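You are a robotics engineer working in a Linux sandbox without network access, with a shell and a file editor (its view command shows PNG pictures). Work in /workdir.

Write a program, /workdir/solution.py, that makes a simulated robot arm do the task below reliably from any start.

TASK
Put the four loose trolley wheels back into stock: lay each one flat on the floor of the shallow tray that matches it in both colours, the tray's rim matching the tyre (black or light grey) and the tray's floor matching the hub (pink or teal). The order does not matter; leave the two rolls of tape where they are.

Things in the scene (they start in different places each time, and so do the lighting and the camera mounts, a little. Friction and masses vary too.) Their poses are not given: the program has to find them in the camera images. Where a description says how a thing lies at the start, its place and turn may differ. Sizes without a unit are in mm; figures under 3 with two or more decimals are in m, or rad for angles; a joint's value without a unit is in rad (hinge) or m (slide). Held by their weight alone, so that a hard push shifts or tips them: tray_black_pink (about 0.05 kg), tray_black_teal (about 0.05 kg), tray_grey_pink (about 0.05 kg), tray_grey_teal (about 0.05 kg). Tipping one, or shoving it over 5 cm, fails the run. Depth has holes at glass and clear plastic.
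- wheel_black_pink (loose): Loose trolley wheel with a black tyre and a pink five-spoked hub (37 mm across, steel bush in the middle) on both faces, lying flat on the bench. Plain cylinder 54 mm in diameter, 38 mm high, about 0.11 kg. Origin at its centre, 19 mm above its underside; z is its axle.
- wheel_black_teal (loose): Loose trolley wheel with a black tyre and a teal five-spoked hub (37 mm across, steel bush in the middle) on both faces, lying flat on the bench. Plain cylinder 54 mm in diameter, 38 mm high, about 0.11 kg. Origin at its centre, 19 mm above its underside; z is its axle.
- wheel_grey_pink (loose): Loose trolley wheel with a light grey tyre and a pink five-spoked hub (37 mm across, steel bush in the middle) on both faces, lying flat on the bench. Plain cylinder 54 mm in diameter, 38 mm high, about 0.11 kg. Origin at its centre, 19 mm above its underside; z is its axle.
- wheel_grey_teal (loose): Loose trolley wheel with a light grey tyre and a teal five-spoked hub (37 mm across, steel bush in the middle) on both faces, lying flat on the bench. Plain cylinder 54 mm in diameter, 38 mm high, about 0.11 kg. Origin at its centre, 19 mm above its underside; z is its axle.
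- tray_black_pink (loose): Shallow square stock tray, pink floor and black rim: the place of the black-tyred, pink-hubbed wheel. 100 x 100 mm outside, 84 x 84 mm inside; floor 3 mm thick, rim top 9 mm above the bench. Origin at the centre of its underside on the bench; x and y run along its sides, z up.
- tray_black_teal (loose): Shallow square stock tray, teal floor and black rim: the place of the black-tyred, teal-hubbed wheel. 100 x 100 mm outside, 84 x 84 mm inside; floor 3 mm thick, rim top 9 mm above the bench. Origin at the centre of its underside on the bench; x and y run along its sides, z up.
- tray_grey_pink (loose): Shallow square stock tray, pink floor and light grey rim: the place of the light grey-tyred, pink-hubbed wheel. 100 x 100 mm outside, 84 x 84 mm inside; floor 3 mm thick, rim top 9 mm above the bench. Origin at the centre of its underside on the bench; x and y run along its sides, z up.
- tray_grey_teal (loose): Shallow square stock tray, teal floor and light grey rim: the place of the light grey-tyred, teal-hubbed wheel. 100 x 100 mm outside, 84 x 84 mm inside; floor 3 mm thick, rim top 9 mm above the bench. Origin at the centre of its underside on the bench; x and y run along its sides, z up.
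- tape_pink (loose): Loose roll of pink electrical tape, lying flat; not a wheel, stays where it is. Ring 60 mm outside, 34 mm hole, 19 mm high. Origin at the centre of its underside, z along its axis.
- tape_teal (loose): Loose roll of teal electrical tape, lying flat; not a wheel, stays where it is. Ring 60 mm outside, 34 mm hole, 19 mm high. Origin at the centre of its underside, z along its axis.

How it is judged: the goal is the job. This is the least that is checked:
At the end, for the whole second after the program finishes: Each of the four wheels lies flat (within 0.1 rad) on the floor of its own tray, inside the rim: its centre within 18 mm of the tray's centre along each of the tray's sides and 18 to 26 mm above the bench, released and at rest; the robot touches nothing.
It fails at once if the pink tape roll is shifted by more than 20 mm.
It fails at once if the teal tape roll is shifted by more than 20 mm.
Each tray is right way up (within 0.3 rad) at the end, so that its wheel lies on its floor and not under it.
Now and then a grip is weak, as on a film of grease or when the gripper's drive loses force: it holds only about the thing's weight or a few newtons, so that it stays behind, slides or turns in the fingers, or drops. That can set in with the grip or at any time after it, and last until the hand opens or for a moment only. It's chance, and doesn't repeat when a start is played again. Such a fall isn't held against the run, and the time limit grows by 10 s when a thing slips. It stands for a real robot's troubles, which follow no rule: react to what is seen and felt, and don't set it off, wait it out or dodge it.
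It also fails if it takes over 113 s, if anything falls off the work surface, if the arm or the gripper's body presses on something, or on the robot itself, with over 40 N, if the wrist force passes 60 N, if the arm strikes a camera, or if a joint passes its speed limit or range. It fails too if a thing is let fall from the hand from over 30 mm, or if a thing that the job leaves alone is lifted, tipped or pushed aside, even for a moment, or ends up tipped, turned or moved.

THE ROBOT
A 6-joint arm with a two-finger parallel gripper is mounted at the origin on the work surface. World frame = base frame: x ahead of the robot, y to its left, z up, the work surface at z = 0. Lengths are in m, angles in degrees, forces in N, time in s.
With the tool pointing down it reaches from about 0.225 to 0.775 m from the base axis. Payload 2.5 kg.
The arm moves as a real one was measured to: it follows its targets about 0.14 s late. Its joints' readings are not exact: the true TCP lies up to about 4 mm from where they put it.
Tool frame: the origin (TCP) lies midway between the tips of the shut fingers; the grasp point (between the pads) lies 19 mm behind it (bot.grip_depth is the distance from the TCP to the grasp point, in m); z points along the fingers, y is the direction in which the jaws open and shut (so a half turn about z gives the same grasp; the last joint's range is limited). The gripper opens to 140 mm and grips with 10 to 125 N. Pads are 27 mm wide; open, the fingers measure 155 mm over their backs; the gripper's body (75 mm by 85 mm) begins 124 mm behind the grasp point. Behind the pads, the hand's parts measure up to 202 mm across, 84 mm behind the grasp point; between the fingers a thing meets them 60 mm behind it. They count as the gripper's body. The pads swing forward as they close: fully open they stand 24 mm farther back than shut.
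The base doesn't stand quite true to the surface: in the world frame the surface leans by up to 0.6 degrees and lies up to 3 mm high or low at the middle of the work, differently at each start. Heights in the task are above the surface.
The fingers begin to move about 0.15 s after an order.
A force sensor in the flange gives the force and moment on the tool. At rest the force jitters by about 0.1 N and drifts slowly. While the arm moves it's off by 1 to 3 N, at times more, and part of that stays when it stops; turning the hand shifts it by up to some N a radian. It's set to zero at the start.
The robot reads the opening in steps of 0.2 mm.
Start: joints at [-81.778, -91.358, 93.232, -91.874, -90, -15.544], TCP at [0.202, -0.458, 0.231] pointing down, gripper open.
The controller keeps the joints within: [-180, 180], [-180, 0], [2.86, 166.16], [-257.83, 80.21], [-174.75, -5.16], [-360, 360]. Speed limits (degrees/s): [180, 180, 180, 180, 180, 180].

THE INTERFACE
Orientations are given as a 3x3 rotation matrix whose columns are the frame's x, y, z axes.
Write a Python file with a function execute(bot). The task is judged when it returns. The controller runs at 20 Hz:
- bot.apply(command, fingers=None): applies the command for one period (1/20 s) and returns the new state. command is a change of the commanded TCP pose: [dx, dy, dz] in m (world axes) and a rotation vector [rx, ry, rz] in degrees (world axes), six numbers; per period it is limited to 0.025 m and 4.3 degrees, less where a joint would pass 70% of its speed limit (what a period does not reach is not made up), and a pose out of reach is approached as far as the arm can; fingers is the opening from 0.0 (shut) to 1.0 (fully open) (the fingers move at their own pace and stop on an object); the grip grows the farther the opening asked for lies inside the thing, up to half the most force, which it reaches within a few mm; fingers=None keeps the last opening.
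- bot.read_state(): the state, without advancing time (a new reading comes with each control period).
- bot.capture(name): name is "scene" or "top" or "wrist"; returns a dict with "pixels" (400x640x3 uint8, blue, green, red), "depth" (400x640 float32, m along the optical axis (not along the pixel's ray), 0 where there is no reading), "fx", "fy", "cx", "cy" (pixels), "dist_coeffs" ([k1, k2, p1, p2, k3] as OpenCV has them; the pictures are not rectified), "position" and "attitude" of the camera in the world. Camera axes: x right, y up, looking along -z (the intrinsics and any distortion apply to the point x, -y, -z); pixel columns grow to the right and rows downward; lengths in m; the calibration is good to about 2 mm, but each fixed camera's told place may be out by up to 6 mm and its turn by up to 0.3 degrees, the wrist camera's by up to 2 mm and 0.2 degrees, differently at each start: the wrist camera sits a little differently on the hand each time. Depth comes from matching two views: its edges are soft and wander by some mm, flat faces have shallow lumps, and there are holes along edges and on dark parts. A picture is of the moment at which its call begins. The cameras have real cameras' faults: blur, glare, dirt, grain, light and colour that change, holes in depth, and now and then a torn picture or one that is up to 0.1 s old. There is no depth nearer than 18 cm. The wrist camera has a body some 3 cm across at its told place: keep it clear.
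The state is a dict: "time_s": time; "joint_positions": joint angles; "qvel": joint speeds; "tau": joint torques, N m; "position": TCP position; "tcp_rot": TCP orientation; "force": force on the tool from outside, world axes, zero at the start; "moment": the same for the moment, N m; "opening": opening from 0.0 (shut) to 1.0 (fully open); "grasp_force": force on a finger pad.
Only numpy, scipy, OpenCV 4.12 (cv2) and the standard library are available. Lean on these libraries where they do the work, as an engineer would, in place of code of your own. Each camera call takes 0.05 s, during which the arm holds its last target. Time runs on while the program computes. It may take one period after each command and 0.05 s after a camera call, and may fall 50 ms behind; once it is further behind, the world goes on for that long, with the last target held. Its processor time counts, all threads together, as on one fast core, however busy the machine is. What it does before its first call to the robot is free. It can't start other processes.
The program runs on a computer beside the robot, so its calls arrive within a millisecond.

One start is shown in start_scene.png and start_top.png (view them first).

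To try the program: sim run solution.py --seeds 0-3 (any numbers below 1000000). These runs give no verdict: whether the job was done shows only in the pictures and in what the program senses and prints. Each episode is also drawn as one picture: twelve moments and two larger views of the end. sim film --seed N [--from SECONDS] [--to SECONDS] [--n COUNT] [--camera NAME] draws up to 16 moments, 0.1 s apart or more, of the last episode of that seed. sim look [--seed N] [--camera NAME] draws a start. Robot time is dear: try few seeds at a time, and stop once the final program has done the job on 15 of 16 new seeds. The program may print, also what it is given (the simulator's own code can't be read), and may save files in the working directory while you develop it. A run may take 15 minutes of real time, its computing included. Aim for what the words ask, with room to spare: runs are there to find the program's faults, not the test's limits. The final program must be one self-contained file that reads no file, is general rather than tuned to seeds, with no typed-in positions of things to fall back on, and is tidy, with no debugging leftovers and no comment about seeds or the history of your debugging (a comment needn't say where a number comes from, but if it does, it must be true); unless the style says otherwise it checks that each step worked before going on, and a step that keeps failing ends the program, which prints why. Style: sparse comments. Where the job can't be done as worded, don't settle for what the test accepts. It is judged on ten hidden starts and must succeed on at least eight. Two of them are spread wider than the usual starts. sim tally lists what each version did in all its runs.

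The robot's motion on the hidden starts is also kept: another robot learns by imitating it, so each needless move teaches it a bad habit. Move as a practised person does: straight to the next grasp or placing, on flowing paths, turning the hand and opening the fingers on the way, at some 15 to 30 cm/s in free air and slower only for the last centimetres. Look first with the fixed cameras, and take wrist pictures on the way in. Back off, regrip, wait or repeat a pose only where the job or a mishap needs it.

View /workdir/start_scene.png

View /workdir/start_top.png

```bash
cd /workdir; ls -la; sim --help; sim run --help; sim look --help; nproc; python3 -V
```

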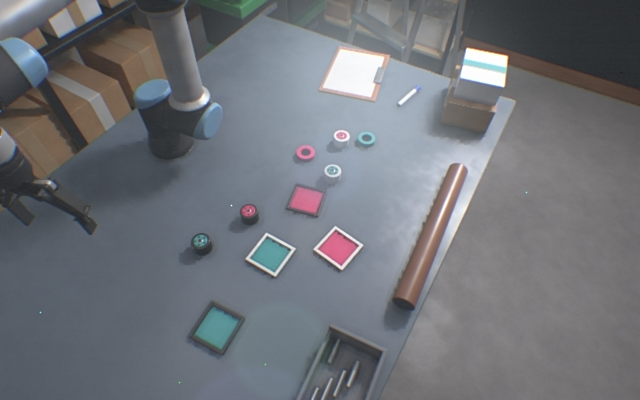

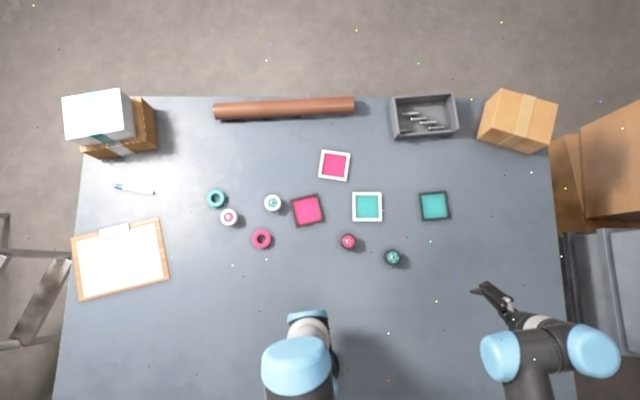

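```text
total 528
drwxr-xr-x  3 agent agent   4096 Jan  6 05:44 .
drwxr-xr-x 23 root  root    4096 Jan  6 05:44 ..
drwxr-xr-x  2 agent agent   4096 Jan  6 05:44 pics
-rw-r--r--  1 agent agent 274233 Jan  1  1970 start_scene.png
-rw-r--r--  1 agent agent 250625 Jan  1  1970 start_top.png
usage: sim [-h] {run,look,film,tally} ...

positional arguments:
  {run,look,film,tally}

options:
  -h, --help            show this help message and exit
usage: sim run [-h] [--seeds SEEDS] [--film] program

positional arguments:
  program

options:
  -h, --help     show this help message and exit
  --seeds SEEDS
  --film
usage: sim look [-h] [--seed SEED] [--camera CAMERA]

options:
  -h, --help       show this help message and exit
  --seed SEED
  --camera CAMERA
4
Python 3.13.15
```

```bash
cd /workdir; mkdir -p dev; cat > dev/cap.py <<'E'
import pickle, time, os, numpy as np
def execute(bot):
    s=bot.read_state()
    d={'state':s}
    for n in ['top','scene','wrist','top2']:
        d[n]=bot.capture(n.rstrip('2'))
    k=len([f for f in os.listdir('/workdir/dev') if f.startswith('c_')])
    pickle.dump(d,open(f'/workdir/dev/c_{k}.pkl','wb'))
    if k==0:
        print(s, bot.grip_depth, dir(bot))
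    for n in ['top','scene','wrist']:
        if k<2: print(n,{a:b for a,b in d[n].items() if a not in('pixels','depth')})
E
sim run dev/cap.py --seeds 0-7; ls dev pics
```

```text
seed 0: ran (1.5 s)
  peaks (forces smoothed over 0.04 s; joint_speed as a share of its limit): {'wrist_N': 0.02, 'joint_speed': 0.0}
seed 1: ran (1.5 s)
  peaks (forces smoothed over 0.04 s; joint_speed as a share of its limit): {'wrist_N': 0.02, 'joint_speed': 0.0}
  printed:
    top {'fx': 352.43333333333334, 'fy': 352.43333333333334, 'cx': 319.5, 'cy': 199.5, 'dist_coeffs': array([-0.05,  0.06,  0.  ,  0.  ,  0.  ]), 'position': array([0.35939861, 0.01054338, 1.23305   ]), 'attitude': array([[-1.99588324e-02,  9.87711525e-01, -1.55008349e-01],
           [-9.99794870e-01, -2.02514685e-02, -3.08826066e-04],
           [-3.44417778e-03,  1.54970389e-01,  9.87913112e-01]])}
    scene {'fx': 393.66, 'fy': 392.64, 'cx': 311.07, 'cy': 201.75, 'dist_coeffs': array([-0.05142,  0.05377, -0.00019,  0.00067, -0.01749]), 'position': array([ 0.88019165, -0.576882  ,  0.9637813 ]), 'attitude': array([[ 0.86824746, -0.39775968,  0.29653598],
           [ 0.49612941,  0.6977765 , -0.51668516],
           [-0.00139931,  0.5957308 ,  0.80318295]])}
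    wrist {'fx': 351.7777777777778, 'fy': 351.7777777777778, 'cx': 317.05555555555554, 'cy': 199.61111111111111, 'dist_coeffs': array([0.043, 0.   , 0.   , 0.   , 0.   ]), 'position': array([ 0.22525085, -0.52009847,  0.45543084]), 'attitude': array([[-9.15388218e-01,  3.94327990e-01,  8.10545932e-02],
           [-4.02572123e-01, -8.96486544e-01, -1.85060966e-01],
           [-3.10366710e-04, -2.02032948e-01,  9.79378676e-01]])}
seed 2: ran (1.5 s)
  peaks (forces smoothed over 0.04 s; joint_speed as a share of its limit): {'wrist_N': 0.02, 'joint_speed': 0.0}
seed 3: ran (1.5 s)
  peaks (forces smoothed over 0.04 s; joint_speed as a share of its limit): {'wrist_N': 0.02, 'joint_speed': 0.0}
  printed:
    {'time_s': 0.0, 'joint_positions': array([-81.77780773, -91.35812043,  93.23169242, -91.87378245,
           -90.00021046, -15.5441158 ]), 'qvel': array([-0.04248842,  0.03079346,  0.04486271,  0.01178252,  0.01075354,
           -0.03482385]), 'tau': array([-2.51237920e-01, -2.26172133e+01, -2.37006868e+01, -2.62920363e+00,
           -1.10429616e-02, -2.77410976e-03]), 'position': array([ 0.20151303, -0.45760349,  0.23119886]), 'tcp_rot': array([[ 4.03007198e-01, -9.15196808e-01, -3.11013443e-06],
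           [-9.15196808e-01, -4.03007198e-01, -4.16076138e-06],
           [ 2.55450898e-06,  4.52320189e-06, -1.00000000e+00]]), 'force': array([0., 0., 0.]), 'moment': array([-0.00529383,  0.00082916,  0.00403562]), 'grasp_force': 0.0, 'opening': 1.0004499999999998} 0.0188 ['PlanningError', '__class__', '__delattr__', '__dict__', '__dir__', '__doc__', '__eq__', '__format__', '__ge__', '__getattribute__', '__getstate__', '__gt__', '__hash__', '__init__', '__init_subclass__', '__le__', '__lt__', '__module__', '__ne__', '__new__', '__reduce__', '__reduce_ex__', '__repr__', '__setattr__', '__sizeof__', '__str__', '__subclasshook__', '__weakref__', 'apply', 'capture', 'grip_depth', 'read_state']
    top {'fx': 352.43333333333334, 'fy': 352.43333333333334, 'cx': 319.5, 'cy': 199.5, 'dist_coeffs': array([-0.05,  0.06,  0.  ,  0.  ,  0.  ]), 'position': array([0.36138415, 0.00646756, 1.23375934]), 'attitude': array([[ 0.02331784,  0.98994221, -0.13953747],
           [-0.99968418,  0.02178018, -0.01253685],
           [-0.0093716 ,  0.13978573,  0.99013743]])}
    scene {'fx': 393.66, 'fy': 392.64, 'cx': 311.07, 'cy': 201.75, 'dist_coeffs': array([-0.05142,  0.05377, -0.00019,  0.00067, -0.01749]), 'position': array([ 0.87810225, -0.56813382,  0.99115742]), 'attitude': array([[ 0.85826017, -0.42772764,  0.28361689],
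           [ 0.51316852,  0.70780887, -0.48545306],
           [ 0.00689515,  0.56218828,  0.82698053]])}
    wrist {'fx': 351.7777777777778, 'fy': 351.7777777777778, 'cx': 317.05555555555554, 'cy': 199.61111111111111, 'dist_coeffs': array([0.043, 0.   , 0.   , 0.   , 0.   ]), 'position': array([ 0.22525078, -0.52009856,  0.45543089]), 'attitude': array([[-9.15388195e-01,  3.94328034e-01,  8.10546382e-02],
           [-4.02572176e-01, -8.96486504e-01, -1.85061048e-01],
           [-3.10370107e-04, -2.02033041e-01,  9.79378657e-01]])}
seed 4: ran (1.5 s)
  peaks (forces smoothed over 0.04 s; joint_speed as a share of its limit): {'wrist_N': 0.02, 'joint_speed': 0.0}
seed 5: ran (1.5 s)
  peaks (forces smoothed over 0.04 s; joint_speed as a share of its limit): {'wrist_N': 0.02, 'joint_speed': 0.0}
seed 6: ran (1.5 s)
  peaks (forces smoothed over 0.04 s; joint_speed as a share of its limit): {'wrist_N': 0.02, 'joint_speed': 0.0}
seed 7: ran (1.5 s)
  peaks (forces smoothed over 0.04 s; joint_speed as a share of its limit): {'wrist_N': 0.02, 'joint_speed': 0.0}
8 run
dev:
c_0.pkl
c_1.pkl
c_2.pkl
c_3.pkl
c_4.pkl
c_5.pkl
c_6.pkl
c_7.pkl
cap.py

pics:
```

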